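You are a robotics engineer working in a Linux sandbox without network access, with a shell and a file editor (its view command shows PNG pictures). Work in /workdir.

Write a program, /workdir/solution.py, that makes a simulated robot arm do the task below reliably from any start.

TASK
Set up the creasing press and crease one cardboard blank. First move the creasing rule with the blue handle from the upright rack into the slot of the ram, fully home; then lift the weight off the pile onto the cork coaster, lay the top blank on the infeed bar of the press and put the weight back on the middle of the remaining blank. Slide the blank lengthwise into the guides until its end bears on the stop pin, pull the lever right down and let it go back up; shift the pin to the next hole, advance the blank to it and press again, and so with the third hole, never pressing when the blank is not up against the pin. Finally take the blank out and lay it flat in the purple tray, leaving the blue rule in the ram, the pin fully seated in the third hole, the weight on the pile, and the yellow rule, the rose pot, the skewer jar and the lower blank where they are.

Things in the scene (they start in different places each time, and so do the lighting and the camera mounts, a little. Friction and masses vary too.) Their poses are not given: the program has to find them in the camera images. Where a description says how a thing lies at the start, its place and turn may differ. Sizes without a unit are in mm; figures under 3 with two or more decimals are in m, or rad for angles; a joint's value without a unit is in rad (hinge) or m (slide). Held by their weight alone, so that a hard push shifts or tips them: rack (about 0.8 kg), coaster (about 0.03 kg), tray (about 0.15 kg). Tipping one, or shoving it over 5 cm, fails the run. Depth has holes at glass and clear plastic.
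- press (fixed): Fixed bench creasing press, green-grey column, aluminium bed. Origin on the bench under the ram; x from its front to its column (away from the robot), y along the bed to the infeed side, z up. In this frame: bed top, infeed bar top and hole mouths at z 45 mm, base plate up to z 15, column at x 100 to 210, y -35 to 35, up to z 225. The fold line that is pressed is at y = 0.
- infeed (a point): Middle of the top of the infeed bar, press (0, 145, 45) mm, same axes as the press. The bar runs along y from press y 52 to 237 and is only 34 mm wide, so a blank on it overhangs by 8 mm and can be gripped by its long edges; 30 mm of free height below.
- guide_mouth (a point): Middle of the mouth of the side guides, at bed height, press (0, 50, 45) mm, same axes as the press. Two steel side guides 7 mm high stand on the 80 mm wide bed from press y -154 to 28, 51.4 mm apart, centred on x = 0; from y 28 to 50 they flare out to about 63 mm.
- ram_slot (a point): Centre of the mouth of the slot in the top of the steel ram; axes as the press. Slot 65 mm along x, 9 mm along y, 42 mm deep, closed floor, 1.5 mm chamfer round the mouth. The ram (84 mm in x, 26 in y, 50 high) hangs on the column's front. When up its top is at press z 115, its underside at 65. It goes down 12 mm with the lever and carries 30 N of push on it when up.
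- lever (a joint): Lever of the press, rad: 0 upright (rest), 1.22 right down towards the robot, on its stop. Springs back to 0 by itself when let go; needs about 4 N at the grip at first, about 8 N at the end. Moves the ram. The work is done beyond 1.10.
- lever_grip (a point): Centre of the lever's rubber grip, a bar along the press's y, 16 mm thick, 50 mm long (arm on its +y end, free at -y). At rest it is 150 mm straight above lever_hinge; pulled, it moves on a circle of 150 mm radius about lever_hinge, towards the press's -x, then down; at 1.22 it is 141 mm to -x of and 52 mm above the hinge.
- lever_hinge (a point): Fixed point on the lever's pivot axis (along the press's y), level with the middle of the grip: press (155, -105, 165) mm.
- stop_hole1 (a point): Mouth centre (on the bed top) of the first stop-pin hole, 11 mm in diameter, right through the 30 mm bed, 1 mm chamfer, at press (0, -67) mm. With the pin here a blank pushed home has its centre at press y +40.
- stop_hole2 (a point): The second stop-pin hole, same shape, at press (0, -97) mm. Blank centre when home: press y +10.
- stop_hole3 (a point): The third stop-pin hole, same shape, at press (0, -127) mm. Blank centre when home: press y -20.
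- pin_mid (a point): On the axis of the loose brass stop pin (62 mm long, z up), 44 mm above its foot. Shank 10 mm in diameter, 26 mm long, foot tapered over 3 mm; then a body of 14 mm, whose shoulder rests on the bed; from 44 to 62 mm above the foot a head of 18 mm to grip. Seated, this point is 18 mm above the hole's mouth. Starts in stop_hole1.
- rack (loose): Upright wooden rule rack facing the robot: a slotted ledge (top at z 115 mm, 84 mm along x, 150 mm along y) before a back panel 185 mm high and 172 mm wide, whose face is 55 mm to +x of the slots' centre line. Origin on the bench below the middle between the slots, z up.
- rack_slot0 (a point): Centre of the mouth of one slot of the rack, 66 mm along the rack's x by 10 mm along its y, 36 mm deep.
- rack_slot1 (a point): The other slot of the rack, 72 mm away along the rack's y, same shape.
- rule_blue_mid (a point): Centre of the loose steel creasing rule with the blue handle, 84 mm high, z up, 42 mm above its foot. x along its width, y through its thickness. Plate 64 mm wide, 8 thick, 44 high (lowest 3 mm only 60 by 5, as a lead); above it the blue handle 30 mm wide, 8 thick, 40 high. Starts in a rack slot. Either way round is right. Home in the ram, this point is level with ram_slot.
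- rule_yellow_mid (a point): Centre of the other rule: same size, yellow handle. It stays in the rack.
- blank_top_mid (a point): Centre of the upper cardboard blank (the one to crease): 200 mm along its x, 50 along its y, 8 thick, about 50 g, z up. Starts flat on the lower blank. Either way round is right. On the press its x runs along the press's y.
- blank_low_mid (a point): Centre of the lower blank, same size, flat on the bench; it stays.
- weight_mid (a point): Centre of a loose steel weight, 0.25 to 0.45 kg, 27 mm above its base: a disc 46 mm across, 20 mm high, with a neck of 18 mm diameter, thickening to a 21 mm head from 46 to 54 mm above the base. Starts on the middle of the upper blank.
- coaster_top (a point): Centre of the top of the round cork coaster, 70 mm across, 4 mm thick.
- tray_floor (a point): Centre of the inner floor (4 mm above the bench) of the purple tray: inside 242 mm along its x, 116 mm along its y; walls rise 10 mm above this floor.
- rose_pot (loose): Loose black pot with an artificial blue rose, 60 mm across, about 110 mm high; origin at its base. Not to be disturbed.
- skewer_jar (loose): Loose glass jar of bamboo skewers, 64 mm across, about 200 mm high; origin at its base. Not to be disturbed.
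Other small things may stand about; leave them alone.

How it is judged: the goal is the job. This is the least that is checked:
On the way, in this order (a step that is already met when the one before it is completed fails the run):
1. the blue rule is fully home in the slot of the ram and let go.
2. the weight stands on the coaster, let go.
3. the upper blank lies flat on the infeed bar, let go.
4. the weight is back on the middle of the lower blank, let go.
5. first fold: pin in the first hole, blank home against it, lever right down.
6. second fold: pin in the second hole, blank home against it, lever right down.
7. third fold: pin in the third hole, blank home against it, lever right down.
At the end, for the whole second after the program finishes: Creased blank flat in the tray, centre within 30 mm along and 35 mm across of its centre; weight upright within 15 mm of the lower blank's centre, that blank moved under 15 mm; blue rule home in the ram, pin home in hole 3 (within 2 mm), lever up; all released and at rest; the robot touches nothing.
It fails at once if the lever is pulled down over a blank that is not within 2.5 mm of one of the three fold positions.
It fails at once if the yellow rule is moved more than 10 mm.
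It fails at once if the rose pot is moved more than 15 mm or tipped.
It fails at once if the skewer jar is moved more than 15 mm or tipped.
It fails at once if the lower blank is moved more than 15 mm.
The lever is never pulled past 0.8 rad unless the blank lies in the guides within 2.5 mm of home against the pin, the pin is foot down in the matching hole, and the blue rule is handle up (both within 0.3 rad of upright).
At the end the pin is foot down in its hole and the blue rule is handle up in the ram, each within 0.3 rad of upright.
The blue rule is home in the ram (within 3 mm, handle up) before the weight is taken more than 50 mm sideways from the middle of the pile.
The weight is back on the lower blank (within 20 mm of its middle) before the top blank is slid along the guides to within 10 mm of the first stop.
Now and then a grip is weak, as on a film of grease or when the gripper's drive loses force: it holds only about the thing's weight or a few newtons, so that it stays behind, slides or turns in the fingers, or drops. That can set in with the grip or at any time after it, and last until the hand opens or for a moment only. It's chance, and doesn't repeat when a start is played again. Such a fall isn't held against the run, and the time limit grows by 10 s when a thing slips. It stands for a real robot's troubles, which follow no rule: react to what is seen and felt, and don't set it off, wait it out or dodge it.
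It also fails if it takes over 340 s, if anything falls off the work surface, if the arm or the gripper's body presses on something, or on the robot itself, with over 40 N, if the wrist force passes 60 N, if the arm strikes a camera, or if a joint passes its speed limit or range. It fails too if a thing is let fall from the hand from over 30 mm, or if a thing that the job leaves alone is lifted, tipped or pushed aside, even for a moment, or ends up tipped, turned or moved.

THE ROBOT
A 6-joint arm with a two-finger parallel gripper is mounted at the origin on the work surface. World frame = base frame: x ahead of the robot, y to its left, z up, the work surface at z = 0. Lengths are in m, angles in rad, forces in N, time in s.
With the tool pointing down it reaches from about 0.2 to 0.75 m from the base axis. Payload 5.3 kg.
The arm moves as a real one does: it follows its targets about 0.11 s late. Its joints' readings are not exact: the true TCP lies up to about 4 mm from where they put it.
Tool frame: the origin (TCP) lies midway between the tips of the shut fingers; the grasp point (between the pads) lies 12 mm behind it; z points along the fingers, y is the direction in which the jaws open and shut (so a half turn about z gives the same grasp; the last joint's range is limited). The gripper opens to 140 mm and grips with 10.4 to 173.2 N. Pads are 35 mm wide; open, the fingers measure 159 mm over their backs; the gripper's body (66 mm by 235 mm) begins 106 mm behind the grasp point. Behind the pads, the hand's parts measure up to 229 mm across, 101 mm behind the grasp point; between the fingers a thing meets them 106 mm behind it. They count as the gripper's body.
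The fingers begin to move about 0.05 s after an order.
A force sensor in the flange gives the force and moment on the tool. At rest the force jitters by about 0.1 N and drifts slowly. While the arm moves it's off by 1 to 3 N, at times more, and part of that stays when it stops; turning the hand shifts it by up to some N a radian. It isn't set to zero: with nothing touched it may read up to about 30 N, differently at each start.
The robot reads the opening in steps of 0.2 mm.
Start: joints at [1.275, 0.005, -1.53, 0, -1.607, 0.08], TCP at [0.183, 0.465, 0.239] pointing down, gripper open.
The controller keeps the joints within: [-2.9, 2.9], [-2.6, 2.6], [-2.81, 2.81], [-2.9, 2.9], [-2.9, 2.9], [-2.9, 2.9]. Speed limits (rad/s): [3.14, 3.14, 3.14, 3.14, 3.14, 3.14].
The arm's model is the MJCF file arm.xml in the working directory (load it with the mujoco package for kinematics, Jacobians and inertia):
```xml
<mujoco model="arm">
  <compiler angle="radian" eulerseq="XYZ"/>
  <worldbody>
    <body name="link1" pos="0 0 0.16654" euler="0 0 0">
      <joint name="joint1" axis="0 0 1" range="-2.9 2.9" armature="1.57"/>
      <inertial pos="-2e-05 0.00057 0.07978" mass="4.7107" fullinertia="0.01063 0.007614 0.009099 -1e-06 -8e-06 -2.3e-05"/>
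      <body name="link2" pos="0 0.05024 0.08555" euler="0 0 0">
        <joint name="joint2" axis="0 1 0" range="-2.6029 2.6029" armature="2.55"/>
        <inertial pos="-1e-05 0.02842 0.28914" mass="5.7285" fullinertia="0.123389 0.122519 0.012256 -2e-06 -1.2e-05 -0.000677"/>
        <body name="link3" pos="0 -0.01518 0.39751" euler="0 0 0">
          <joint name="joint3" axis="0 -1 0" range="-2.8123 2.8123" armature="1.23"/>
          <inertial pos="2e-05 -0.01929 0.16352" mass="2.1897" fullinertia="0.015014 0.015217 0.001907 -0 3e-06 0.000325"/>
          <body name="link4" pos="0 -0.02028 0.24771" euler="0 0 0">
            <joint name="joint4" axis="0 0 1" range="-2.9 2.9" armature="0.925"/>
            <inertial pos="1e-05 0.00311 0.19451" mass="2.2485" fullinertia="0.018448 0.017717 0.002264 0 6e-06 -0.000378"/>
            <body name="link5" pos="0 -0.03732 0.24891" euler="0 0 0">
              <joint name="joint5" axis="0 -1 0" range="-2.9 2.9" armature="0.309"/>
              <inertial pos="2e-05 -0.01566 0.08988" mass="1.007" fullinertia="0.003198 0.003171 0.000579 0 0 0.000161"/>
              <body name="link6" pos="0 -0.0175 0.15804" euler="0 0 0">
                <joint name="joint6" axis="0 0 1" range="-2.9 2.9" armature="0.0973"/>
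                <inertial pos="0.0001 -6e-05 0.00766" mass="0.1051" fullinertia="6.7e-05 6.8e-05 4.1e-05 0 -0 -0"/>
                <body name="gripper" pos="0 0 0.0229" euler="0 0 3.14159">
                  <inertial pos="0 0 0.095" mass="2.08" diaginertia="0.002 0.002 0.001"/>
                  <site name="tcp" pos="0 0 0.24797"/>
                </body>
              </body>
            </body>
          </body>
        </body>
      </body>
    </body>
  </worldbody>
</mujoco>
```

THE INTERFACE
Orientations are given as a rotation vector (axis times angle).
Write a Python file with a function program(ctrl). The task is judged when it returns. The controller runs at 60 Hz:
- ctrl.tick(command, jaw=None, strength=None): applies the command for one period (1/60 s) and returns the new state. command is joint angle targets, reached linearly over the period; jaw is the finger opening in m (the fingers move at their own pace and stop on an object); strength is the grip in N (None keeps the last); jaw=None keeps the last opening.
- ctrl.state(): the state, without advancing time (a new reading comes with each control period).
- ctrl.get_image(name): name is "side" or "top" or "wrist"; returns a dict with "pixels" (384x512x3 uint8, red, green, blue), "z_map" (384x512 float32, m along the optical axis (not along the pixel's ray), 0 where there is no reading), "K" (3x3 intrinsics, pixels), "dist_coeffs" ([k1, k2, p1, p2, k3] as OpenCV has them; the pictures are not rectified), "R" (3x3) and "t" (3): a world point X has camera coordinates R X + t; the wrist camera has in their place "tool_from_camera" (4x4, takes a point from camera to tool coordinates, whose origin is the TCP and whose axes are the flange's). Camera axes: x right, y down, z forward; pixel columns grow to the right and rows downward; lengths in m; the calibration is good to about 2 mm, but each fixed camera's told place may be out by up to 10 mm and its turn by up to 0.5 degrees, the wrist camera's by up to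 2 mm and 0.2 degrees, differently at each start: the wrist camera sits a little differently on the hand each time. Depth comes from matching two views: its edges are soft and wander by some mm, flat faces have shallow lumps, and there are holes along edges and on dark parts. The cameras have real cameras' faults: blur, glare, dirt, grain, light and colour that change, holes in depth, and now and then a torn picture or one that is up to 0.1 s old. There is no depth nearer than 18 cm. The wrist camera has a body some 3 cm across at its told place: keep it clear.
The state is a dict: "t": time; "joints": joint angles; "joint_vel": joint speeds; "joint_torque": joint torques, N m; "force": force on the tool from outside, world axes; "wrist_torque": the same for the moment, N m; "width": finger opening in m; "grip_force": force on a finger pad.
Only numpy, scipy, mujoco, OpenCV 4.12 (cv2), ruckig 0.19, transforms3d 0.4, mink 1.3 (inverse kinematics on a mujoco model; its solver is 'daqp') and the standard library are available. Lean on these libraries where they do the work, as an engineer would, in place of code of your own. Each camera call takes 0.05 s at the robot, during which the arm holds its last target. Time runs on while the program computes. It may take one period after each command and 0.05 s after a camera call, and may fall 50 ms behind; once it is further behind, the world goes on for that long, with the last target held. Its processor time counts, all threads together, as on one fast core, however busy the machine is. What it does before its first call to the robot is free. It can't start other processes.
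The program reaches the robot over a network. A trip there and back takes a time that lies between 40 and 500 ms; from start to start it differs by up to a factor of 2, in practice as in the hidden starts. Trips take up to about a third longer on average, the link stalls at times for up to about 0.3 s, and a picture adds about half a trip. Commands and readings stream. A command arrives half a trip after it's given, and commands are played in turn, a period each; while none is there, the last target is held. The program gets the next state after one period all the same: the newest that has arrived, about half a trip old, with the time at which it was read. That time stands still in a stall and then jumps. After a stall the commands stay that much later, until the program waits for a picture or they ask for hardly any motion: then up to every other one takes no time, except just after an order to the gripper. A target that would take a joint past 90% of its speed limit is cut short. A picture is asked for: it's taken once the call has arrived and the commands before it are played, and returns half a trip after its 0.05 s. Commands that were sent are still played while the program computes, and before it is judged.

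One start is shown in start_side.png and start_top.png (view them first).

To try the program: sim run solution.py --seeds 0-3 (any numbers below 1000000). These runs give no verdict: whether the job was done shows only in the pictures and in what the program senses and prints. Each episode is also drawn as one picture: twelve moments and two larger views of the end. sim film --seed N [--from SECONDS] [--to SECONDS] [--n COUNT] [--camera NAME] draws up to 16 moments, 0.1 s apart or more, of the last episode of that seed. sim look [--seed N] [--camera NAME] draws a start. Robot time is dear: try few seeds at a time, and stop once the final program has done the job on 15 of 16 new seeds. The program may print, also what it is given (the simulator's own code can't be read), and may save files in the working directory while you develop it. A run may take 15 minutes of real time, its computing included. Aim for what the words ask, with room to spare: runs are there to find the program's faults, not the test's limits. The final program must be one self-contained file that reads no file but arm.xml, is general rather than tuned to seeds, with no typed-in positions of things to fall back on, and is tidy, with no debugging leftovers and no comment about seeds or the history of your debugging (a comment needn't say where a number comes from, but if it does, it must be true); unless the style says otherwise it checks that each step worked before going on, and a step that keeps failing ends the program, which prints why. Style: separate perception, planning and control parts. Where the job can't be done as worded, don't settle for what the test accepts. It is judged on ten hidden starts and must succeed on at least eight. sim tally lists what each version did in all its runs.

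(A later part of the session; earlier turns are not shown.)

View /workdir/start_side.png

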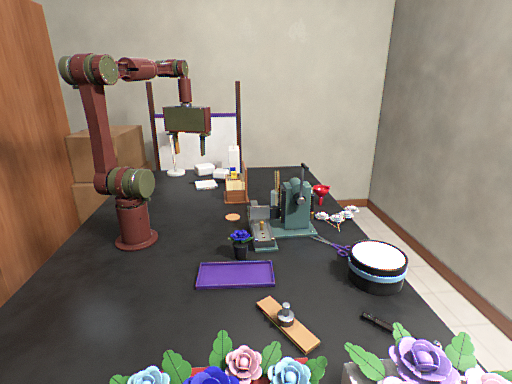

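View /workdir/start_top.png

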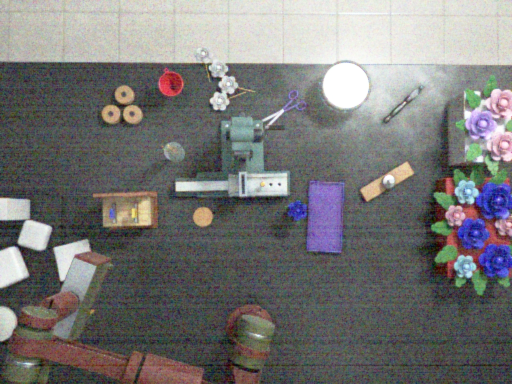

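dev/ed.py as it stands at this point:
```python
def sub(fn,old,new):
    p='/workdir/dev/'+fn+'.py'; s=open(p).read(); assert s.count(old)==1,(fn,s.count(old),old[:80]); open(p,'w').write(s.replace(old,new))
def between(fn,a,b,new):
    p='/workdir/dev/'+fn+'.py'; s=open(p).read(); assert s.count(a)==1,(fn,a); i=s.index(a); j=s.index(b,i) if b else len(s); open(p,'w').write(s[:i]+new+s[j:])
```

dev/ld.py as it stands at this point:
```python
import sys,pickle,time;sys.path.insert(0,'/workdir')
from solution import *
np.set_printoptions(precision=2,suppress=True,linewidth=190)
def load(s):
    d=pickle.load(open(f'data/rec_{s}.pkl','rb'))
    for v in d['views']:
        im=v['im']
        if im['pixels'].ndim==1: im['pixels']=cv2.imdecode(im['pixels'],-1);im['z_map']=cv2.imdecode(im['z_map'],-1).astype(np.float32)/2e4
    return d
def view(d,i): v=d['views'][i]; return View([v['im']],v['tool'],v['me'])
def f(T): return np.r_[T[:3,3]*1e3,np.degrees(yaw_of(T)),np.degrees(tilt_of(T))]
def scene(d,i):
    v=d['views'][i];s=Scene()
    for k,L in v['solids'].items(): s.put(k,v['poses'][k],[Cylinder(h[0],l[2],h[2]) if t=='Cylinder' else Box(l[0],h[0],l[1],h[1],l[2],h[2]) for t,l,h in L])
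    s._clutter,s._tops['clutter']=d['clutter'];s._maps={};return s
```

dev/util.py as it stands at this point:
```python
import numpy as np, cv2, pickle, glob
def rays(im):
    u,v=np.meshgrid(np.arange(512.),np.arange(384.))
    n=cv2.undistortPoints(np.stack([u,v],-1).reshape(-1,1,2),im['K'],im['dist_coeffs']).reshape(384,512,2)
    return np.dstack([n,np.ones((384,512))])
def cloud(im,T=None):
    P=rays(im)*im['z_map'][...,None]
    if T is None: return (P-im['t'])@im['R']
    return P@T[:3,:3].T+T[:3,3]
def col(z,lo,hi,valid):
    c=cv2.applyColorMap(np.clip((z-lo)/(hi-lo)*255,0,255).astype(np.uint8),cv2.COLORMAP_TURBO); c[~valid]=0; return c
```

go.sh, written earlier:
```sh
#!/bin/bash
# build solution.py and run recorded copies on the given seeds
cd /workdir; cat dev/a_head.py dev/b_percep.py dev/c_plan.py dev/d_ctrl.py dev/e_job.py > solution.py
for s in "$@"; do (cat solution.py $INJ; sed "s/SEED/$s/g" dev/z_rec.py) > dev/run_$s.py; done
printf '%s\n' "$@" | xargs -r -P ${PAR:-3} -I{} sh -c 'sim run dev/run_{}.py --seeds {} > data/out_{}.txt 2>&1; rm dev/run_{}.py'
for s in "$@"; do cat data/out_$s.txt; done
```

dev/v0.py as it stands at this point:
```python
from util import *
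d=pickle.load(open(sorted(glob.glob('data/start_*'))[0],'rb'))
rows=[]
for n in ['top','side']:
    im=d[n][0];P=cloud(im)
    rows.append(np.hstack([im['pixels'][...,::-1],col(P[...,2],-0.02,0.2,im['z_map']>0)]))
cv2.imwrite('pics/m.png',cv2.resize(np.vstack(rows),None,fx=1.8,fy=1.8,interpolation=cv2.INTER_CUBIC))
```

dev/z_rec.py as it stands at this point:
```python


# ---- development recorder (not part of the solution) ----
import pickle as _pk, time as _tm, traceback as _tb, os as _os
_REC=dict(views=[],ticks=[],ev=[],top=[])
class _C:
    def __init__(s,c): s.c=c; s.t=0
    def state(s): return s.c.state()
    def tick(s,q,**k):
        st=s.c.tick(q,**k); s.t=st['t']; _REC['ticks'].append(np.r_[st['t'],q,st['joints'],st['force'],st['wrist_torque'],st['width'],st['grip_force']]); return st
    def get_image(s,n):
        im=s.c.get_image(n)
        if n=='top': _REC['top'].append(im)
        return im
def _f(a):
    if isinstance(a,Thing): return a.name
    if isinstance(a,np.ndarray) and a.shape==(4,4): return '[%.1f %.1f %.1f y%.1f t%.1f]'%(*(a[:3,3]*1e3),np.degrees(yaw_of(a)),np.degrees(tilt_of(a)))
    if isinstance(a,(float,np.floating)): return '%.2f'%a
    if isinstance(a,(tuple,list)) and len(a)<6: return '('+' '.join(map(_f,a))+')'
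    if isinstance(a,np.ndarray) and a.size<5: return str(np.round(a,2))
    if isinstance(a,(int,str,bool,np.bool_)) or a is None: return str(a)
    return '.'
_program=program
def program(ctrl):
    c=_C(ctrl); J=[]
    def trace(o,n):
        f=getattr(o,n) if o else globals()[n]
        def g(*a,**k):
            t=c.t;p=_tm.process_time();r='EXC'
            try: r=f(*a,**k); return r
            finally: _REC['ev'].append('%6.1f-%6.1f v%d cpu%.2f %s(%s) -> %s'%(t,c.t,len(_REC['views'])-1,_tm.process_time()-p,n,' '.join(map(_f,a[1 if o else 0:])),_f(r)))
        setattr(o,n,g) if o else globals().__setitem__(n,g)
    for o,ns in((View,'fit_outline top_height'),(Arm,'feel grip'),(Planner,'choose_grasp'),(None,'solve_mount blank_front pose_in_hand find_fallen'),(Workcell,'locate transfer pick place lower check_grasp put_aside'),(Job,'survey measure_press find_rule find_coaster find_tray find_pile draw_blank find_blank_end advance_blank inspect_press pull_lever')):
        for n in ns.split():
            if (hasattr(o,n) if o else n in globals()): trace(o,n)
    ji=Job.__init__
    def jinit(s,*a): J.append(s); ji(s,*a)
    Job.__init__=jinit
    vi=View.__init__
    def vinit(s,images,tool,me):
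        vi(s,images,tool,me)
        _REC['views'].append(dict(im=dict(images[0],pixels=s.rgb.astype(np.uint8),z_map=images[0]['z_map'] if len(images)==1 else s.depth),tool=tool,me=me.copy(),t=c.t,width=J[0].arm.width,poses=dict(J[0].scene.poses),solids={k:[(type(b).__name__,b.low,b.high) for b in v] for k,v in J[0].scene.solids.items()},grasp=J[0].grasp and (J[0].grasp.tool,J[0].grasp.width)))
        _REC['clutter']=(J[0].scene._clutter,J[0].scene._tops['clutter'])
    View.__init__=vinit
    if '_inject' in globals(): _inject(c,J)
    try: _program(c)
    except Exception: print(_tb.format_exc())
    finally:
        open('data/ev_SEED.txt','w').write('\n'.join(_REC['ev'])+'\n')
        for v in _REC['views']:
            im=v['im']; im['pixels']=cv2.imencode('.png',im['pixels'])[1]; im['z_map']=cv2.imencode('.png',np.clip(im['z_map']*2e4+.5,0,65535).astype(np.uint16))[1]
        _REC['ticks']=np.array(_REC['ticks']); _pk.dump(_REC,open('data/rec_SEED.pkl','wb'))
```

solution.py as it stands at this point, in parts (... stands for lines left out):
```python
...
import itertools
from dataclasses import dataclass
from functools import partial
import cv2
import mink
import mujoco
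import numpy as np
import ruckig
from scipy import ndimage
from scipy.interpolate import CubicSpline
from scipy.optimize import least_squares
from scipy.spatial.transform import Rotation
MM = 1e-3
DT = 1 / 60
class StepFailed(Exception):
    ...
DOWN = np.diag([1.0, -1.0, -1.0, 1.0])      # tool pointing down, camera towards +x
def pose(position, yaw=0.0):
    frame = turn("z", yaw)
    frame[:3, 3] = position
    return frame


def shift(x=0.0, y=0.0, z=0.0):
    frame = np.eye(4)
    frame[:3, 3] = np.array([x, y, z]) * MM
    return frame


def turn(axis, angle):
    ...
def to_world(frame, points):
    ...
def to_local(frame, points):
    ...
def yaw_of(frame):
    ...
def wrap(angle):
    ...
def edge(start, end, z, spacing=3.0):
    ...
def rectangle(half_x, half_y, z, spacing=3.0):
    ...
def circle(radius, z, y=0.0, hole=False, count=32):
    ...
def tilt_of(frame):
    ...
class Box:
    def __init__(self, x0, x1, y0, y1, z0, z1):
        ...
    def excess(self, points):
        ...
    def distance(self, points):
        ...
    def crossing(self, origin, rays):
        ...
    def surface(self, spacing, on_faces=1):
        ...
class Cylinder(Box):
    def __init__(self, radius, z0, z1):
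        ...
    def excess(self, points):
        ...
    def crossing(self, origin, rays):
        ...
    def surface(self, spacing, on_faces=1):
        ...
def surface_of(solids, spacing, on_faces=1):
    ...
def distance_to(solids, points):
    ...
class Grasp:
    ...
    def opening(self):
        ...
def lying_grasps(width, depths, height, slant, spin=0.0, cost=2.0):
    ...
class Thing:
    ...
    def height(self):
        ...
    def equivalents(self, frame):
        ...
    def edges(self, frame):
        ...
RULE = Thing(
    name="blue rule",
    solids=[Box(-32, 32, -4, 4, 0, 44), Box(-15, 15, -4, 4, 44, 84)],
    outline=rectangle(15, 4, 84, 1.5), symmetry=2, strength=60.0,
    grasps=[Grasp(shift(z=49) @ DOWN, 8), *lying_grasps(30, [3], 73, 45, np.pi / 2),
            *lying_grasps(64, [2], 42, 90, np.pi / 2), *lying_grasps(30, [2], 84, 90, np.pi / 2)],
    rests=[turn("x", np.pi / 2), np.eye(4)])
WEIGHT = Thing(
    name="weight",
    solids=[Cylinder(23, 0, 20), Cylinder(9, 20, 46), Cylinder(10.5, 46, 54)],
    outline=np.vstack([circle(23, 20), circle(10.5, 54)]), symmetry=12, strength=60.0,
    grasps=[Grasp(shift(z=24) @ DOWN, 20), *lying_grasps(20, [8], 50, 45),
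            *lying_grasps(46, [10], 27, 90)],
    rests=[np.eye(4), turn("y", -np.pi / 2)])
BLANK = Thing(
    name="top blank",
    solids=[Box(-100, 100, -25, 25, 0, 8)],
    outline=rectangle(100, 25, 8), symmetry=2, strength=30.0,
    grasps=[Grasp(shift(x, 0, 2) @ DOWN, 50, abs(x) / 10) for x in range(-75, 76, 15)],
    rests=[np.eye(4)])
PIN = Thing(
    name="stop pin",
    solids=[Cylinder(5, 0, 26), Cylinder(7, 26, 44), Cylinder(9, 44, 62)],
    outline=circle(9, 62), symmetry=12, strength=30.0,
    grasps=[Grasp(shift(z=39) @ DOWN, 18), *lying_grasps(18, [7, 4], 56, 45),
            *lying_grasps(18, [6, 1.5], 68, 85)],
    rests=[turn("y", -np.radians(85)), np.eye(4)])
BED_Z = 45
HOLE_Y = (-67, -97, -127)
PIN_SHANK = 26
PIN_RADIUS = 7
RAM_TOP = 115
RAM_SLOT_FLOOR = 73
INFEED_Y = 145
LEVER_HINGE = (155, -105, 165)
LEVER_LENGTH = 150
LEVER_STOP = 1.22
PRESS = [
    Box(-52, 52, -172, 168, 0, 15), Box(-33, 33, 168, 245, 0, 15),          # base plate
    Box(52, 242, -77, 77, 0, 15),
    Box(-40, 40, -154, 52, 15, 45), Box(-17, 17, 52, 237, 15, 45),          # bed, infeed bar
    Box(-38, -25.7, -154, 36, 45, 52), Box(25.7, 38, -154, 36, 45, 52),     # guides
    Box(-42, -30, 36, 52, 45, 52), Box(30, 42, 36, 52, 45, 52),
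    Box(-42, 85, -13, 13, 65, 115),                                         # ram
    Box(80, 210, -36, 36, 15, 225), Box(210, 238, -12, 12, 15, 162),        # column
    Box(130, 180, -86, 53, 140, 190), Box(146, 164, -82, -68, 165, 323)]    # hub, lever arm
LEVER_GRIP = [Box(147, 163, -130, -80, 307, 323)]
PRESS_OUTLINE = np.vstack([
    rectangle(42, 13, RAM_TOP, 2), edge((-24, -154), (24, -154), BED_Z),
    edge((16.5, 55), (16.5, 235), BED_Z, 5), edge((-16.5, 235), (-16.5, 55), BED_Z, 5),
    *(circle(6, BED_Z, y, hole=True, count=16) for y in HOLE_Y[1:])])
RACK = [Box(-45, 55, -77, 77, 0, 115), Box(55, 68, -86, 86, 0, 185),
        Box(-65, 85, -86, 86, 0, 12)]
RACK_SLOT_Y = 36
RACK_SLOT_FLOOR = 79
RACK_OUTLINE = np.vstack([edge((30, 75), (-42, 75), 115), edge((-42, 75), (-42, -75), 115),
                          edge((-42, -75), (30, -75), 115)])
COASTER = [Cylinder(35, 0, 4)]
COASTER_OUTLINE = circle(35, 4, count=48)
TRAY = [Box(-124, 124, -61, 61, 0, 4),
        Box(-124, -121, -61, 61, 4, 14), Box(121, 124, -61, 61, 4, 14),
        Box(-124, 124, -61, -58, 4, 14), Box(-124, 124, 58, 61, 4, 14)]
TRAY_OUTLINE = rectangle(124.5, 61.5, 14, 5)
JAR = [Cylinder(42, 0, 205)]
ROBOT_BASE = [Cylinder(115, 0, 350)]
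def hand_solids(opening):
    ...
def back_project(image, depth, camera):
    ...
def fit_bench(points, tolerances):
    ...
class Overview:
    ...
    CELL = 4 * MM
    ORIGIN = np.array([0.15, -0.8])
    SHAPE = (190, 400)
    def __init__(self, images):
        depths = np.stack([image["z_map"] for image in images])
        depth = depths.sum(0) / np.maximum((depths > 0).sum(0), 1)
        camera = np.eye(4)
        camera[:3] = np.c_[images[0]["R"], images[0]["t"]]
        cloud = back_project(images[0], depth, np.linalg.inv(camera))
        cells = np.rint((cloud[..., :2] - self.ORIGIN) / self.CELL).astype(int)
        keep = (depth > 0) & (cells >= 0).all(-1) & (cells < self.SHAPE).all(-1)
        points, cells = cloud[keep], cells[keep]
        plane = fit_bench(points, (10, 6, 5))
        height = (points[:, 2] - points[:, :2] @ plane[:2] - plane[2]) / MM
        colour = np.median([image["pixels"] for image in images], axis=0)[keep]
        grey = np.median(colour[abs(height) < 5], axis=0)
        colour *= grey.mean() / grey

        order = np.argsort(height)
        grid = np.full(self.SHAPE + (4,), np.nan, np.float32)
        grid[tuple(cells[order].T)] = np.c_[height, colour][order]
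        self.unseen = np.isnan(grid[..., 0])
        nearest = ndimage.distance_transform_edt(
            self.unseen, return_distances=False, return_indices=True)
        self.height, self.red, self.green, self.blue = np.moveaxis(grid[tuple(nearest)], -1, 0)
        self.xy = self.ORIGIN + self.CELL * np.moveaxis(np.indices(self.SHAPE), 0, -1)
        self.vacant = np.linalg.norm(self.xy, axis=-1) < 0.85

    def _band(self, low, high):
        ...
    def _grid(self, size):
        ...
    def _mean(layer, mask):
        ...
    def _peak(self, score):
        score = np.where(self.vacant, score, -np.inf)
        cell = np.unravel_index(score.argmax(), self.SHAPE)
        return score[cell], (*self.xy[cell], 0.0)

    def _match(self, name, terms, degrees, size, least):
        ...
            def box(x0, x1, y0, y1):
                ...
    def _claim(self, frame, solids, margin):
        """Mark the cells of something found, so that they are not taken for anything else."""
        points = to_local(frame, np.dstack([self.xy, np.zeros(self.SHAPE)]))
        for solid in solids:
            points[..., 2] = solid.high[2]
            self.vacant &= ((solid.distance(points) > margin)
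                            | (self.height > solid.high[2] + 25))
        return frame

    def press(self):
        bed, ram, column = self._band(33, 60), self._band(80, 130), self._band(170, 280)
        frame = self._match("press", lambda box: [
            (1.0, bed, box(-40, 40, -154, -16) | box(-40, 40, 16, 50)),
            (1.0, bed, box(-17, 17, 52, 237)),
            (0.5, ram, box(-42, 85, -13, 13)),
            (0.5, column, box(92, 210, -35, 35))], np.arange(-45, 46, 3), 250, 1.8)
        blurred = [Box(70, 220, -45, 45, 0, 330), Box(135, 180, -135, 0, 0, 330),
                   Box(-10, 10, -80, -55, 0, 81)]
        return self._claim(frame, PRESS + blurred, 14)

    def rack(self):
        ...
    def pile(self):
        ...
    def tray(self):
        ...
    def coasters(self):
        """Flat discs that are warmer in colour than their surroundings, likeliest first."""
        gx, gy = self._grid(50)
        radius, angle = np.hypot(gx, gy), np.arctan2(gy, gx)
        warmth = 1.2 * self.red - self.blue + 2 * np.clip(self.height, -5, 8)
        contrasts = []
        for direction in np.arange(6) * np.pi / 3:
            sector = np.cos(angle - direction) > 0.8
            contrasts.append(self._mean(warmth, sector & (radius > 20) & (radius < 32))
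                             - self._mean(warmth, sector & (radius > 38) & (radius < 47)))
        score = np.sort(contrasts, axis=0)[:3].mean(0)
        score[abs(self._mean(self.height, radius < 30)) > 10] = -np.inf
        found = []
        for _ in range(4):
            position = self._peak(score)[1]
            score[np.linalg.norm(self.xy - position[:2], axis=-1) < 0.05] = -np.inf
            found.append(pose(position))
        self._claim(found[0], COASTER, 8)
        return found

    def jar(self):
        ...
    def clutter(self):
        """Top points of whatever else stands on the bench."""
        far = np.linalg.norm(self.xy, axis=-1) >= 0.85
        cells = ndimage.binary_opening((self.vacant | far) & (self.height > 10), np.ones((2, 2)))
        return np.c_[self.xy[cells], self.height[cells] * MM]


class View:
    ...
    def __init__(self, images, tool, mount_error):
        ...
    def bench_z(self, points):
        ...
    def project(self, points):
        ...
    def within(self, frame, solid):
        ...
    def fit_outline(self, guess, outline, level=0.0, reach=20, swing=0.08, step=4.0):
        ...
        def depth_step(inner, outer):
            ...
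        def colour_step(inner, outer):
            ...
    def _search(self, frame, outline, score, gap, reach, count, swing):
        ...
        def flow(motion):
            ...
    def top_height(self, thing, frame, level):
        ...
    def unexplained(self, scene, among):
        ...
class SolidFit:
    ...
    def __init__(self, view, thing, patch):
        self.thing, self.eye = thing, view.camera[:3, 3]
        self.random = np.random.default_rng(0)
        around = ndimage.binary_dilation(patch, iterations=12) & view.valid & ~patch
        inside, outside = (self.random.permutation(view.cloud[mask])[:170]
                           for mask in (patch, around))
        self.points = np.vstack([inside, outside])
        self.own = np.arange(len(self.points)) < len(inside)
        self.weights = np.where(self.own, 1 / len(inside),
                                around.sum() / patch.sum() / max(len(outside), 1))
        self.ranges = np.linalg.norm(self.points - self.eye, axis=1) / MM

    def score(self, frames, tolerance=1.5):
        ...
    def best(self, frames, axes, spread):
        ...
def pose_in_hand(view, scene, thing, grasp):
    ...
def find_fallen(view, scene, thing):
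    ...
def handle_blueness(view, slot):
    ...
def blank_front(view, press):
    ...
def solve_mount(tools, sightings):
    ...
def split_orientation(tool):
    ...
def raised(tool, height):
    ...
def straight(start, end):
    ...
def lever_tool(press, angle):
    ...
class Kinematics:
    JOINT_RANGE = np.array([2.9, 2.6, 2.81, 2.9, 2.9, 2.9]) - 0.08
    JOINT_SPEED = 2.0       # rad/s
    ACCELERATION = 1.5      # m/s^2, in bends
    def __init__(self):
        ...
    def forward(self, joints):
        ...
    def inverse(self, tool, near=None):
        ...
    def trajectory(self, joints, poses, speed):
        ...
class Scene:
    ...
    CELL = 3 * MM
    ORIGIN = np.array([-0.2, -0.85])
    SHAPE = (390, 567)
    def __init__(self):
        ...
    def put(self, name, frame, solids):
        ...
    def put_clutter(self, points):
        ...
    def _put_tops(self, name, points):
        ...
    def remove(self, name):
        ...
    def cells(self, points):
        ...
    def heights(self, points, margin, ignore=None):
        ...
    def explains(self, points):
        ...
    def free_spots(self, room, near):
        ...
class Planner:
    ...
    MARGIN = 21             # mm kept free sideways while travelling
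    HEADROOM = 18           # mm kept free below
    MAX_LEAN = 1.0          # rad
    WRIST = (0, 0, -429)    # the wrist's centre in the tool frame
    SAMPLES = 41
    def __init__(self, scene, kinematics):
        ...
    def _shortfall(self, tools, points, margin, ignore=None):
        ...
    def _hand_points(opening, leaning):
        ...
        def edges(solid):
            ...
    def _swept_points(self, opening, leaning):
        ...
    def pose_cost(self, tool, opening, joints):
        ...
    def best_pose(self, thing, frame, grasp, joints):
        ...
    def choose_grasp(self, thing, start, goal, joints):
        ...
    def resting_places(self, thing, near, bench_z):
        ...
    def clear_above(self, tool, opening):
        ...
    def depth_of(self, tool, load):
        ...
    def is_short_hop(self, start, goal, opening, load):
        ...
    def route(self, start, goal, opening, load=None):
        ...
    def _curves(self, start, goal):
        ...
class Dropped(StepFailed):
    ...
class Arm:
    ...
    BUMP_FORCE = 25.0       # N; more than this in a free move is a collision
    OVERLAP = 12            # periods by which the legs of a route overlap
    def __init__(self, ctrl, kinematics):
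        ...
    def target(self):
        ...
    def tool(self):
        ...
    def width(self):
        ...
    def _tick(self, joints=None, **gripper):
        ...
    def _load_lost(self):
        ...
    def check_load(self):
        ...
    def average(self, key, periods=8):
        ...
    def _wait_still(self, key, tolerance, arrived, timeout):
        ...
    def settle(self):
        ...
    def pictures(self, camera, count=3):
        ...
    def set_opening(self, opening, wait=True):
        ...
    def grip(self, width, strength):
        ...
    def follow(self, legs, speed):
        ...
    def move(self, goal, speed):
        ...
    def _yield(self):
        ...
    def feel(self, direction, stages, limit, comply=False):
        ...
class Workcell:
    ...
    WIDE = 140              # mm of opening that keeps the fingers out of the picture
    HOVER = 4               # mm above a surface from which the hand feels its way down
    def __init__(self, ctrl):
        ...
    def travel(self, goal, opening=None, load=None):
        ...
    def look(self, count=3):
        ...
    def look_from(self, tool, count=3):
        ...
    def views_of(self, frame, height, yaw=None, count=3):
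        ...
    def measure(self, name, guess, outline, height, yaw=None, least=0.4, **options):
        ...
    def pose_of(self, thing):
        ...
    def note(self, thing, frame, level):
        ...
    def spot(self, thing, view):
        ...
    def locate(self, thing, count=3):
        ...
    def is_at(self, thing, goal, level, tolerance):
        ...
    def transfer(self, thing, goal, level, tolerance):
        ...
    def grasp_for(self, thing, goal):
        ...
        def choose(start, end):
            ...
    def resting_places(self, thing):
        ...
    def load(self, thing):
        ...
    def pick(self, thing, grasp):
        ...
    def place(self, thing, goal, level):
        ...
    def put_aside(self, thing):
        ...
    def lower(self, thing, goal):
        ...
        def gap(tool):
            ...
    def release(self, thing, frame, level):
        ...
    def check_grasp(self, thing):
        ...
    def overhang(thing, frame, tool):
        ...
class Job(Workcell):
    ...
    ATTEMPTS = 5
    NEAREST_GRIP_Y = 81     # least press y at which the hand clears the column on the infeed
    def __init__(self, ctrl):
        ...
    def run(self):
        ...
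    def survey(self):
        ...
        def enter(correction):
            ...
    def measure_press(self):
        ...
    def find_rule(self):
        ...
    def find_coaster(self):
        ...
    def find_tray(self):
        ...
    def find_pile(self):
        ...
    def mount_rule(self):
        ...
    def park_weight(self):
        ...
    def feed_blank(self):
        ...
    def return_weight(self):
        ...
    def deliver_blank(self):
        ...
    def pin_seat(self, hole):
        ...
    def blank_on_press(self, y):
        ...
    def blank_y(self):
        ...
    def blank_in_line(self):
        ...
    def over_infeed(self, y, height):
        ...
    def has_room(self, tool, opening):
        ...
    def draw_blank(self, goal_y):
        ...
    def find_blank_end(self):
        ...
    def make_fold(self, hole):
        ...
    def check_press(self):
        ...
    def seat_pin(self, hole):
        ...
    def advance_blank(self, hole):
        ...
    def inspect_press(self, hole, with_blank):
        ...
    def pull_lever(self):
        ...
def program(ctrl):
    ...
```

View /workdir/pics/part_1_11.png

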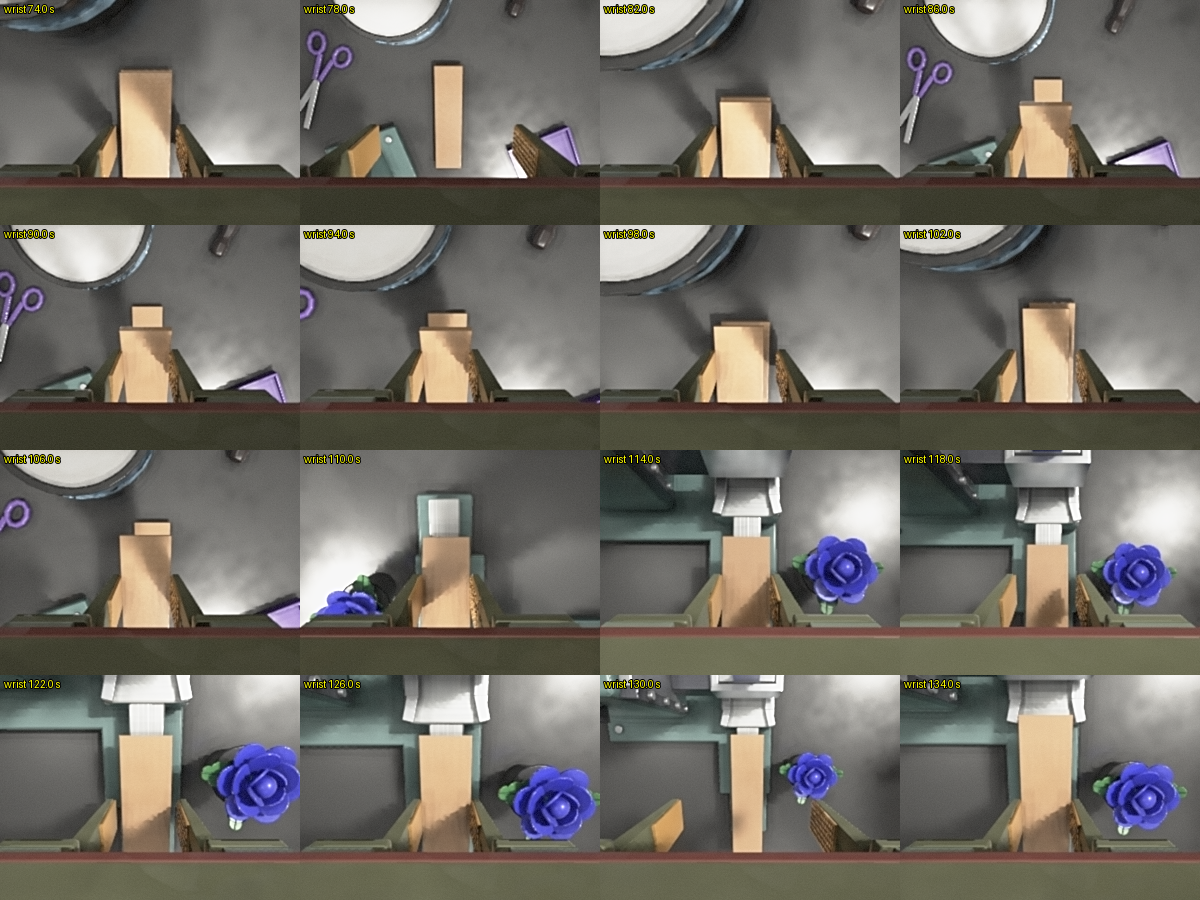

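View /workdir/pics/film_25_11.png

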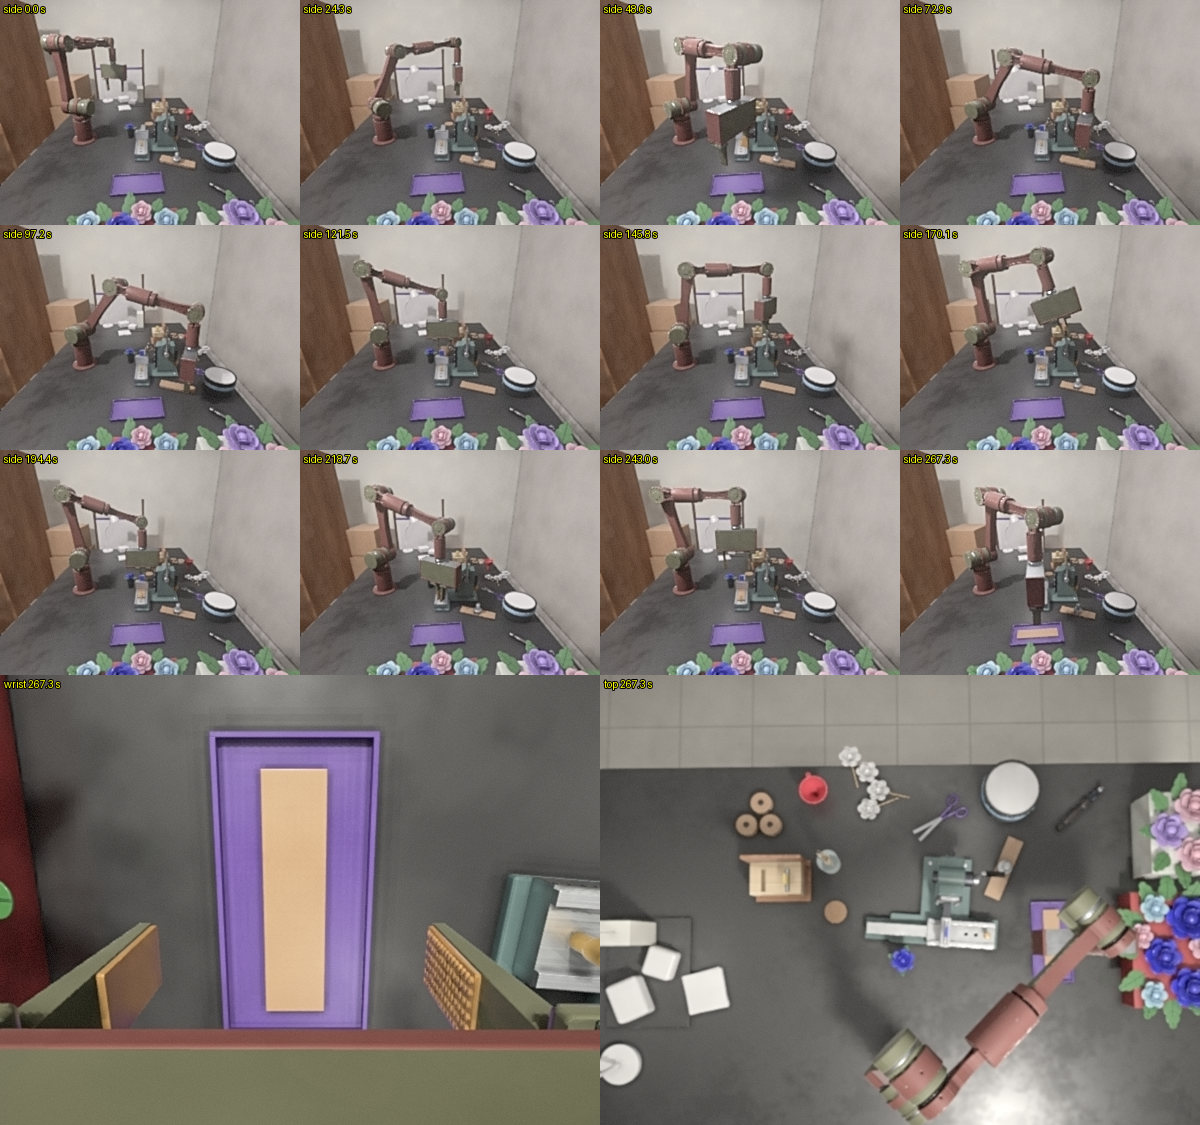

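```bash
cd /workdir; python - <<'E'
import sys;sys.path.insert(0,'dev')
from ed import *
between('b_percep','''        around = ndimage.binary_dilation(patch''','''        self.ranges =''','''        gap = ndimage.distance_transform_edt(~patch)
        zones = [view.cloud[view.valid & zone]
                 for zone in (patch, ~patch & (gap < 10), (gap >= 10) & (gap < 60))]
        samples = [self.random.permutation(zone)[:150] for zone in zones]
        self.points = np.vstack(samples)
        self.own = np.arange(len(self.points)) < len(samples[0])
        self.weights = np.concatenate([
            np.full(len(sample), len(zone) / max(len(sample), 1) / len(zones[0]))
            for zone, sample in zip(zones, samples)])
''')
sub('b_percep','''        cloud = back_project(images[0], depth, np.linalg.inv(camera))
''','''        camera = np.linalg.inv(camera)
        cloud = back_project(images[0], depth, camera)
''')
sub('b_percep','''        self.vacant = np.linalg.norm(self.xy, axis=-1) < 0.85
''','''        self.eye = camera[:3, 3]
        self.vacant = np.ones(self.SHAPE, bool)
''')
sub('b_percep','score = np.where(self.vacant, score, -np.inf)','score = np.where(np.linalg.norm(self.xy, axis=-1) < 0.9, score, -np.inf)')
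between('b_percep','''        """Mark the cells of something found''','''        return frame

    def press''','''        """Mark the cells that show something found, with the smear of depth around it."""
        eye = to_local(frame, self.eye)
        rays = to_local(frame, np.dstack([self.xy, self.height * MM])) - eye + 1e-9
        for solid in solids:
            grown = Box(*np.c_[solid.low - margin, solid.high + margin].ravel())
            enter, leave = grown.crossing(eye, rays)
            self.vacant &= (enter > leave) | (enter > 1)
''')
between('b_percep','''        blurred = [Box''','''

    def rack''','''        return self._claim(frame, PRESS + LEVER_GRIP + [Box(-9, 9, -76, -58, 45, 81)], 16)''')
sub('b_percep','score[abs(self._mean(self.height, radius < 30)) > 10] = -np.inf','score[~self.vacant | (abs(self._mean(self.height, radius < 30)) > 12)] = -np.inf')
sub('b_percep','''        far = np.linalg.norm(self.xy, axis=-1) >= 0.85
        cells = ndimage.binary_opening((self.vacant | far) & (self.height > 10), np.ones((2, 2)))''','''        cells = ndimage.binary_opening(self.vacant & (self.height > 10), np.ones((2, 2)))''')
E
dev/go.sh; cat > dev/t5.py <<'E'
from ld import *
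from util import col
L=[]
for s in sys.argv[1:]:
    d=pickle.load(open(f'data/{s}.pkl','rb'));o=Overview(d['top']);r=[o.press(),o.rack(),o.pile(),o.tray(),o.jar()]+o.coasters()[:1];c=o.clutter()
    im=np.dstack([o.blue,o.green,o.red]).clip(0,255).astype(np.uint8)//2;i=np.rint((c[:,:2]-o.ORIGIN)/o.CELL).astype(int);im[i[:,0],i[:,1]]=col(c[:,2:],0,.15,c[:,2:]>0)[:,0]
    for F,S in zip(r,(PRESS,RACK,BLANK.solids,TRAY,JAR,COASTER)):
        p=to_world(F,surface_of(S,4,2));i=np.rint((p[:,:2]-o.ORIGIN)/o.CELL).astype(int).clip(0,[189,399]);im[i[:,0],i[:,1]]=255
    im=cv2.resize(im[::-1,::-1],None,fx=1.6,fy=1.6);cv2.putText(im,s,(5,20),0,.6,(0,255,255),2);L.append(im)
L+=[L[0]*0]*(-len(L)%3)
cv2.imwrite('pics/m.png',np.vstack([np.hstack(L[i:i+3]) for i in range(0,len(L),3)]))
E
python dev/t5.py rec_0 s1 rec_2 s3 s4 rec_5 s6 s7 rec_8 rec_9 s10 s11
cat > dev/inj.py <<'E'


def _inject(c,J):
    """dev only: let go of the load for a moment; plan rows are (thing, nth carry, share of the way)"""
    plan=eval(open('data/plan.txt').read())[_SEED]; tick=c.tick; S=dict(n={},drop=None,until=None)
    pl=Workcell.place
    def place(s,thing,goal,level):
        n=S['n'][thing.name]=S['n'].get(thing.name,0)+1; S['drop']=None
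        for name,k,share in plan['drops']:
            if name==thing.name and k==n: S['drop']=(goal[:2,3],np.linalg.norm((goal-s.arm.tool)[:2,3])*(1-share))
        r=pl(s,thing,goal,level)
        return r
    Workcell.place=place
    def t(q,**k):
        a=J[0].arm
        if S['drop'] and np.linalg.norm(a.tool[:2,3]-S['drop'][0])<S['drop'][1]:
            S['drop']=None; S['until']=14; k=dict(jaw=a.width*1e-3+0.005); print('INJECT %.1f'%c.t,np.round(a.tool[:3,3]*1e3))
        elif S['until']:
            S['until']-=1
            if not S['until']: k=dict(jaw=0.0)
        return tick(q,**k)
    c.tick=t
    if 'stop' in plan:
        def stop(*a): raise RuntimeError('test over')
        setattr(Job,plan['stop'],stop)
E
sed -i 's/^_REC=dict/_SEED=SEED\n_REC=dict/; ' dev/z_rec.py; sed -i 's/^_SEED=SEED/_Seed=SEED/' dev/z_rec.py; sed -i 's/_SEED/_Seed/' dev/inj.py; sed -i 's/except Exception: print(_tb.format_exc())/except Exception as e: print(e if "test over" in str(e) else _tb.format_exc()[-1500:])/' dev/z_rec.py
cat > data/plan.txt <<'E'
{1:dict(drops=[('blue rule',1,0.5)],stop='find_coaster'),
 3:dict(drops=[('blue rule',1,0.8)],stop='find_coaster'),
 4:dict(drops=[('weight',1,0.5),('top blank',1,0.55),('weight',3,0.3)],stop='make_fold'),
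 6:dict(drops=[('stop pin',1,0.4),('top blank',2,0.85)])}
E
time INJ=dev/inj.py PAR=4 dev/go.sh 1 3 4 6
```

View /workdir/pics/m.png

```text
seed 1: ran (57.73 s, 11.12 s of it while the program computed)
  peaks (forces smoothed over 0.04 s; joint_speed as a share of its limit): {'wrist_N': 36.11, 'joint_speed': 0.64}
  printed:
    INJECT 31.9 [433. 188.  77.]
    33 s: could not put the rule in the ram: the load slipped out of the fingers
    36 s: could not put the rule in the ram: there is no room to grip the blue rule
    42 s: could not put the rule in the ram: the blue rule is too far off to be measured from here
    46 s: could not put the rule in the ram: there is no room to grip the blue rule
    56 s: could not put the rule in the ram: the fingers missed the blue rule
    Stopped: failed 5 times to put the rule in the ram.
seed 1 drawn, picture: /workdir/pics/film_27_1.png
1 run
seed 3: ran (141.4 s, 4.22 s of it while the program computed)
  peaks (forces smoothed over 0.04 s; joint_speed as a share of its limit): {'wrist_N': 20.73, 'joint_speed': 0.63}
  printed:
    INJECT 31.8 [523.  60. 177.]
    33 s: the blue rule has moved 25 mm in the hand
    55 s: could not put the rule in the ram: the blue rule does not go down into its place
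    76 s: could not put the rule in the ram: the blue rule does not go down into its place
    98 s: could not put the rule in the ram: the blue rule does not go down into its place
    119 s: could not put the rule in the ram: the blue rule does not go down into its place
    140 s: could not put the rule in the ram: the blue rule does not go down into its place
    Stopped: failed 5 times to put the rule in the ram.
seed 3 drawn, picture: /workdir/pics/film_28_3.png
1 run
seed 4: ran (112.4 s, 5.53 s of it while the program computed)
  peaks (forces smoothed over 0.04 s; joint_speed as a share of its limit): {'wrist_N': 15.84, 'joint_speed': 0.65}
  printed:
    INJECT 56.0 [283. -69.  72.]
    59 s: the weight has moved 19 mm in the hand
    INJECT 77.6 [306. -14.  39.]
    79 s: could not lay the blank on the infeed: the load slipped out of the fingers
    test over
seed 4 drawn, picture: /workdir/pics/film_26_4.png
1 run
seed 6: ran (247.31 s, 7.1 s of it while the program computed)
  peaks (forces smoothed over 0.04 s; joint_speed as a share of its limit): {'wrist_N': 20.92, 'joint_speed': 0.64}
  printed:
    109 s: could not make fold 1: the blank was not felt to stop at the pin
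    114 s: could not make fold 1: the blank was not felt to stop at the pin
    INJECT 140.2 [ 531. -101.  118.]
    142 s: could not make fold 2: the load slipped out of the fingers
    151 s: could not make fold 2: the blank was not felt to stop at the pin
    190 s: could not make fold 3: the blank was not felt to stop at the pin
    196 s: could not make fold 3: the blank was not felt to stop at the pin
    INJECT 240.4 [ 566. -251.   86.]
    242 s: could not lay the blank in the tray: the load slipped out of the fingers
    Job done after 245 s.
seed 6 drawn, picture: /workdir/pics/film_29_6.png
1 run

real	7m27.398s
user	0m0.195s
sys	0m0.057s
```

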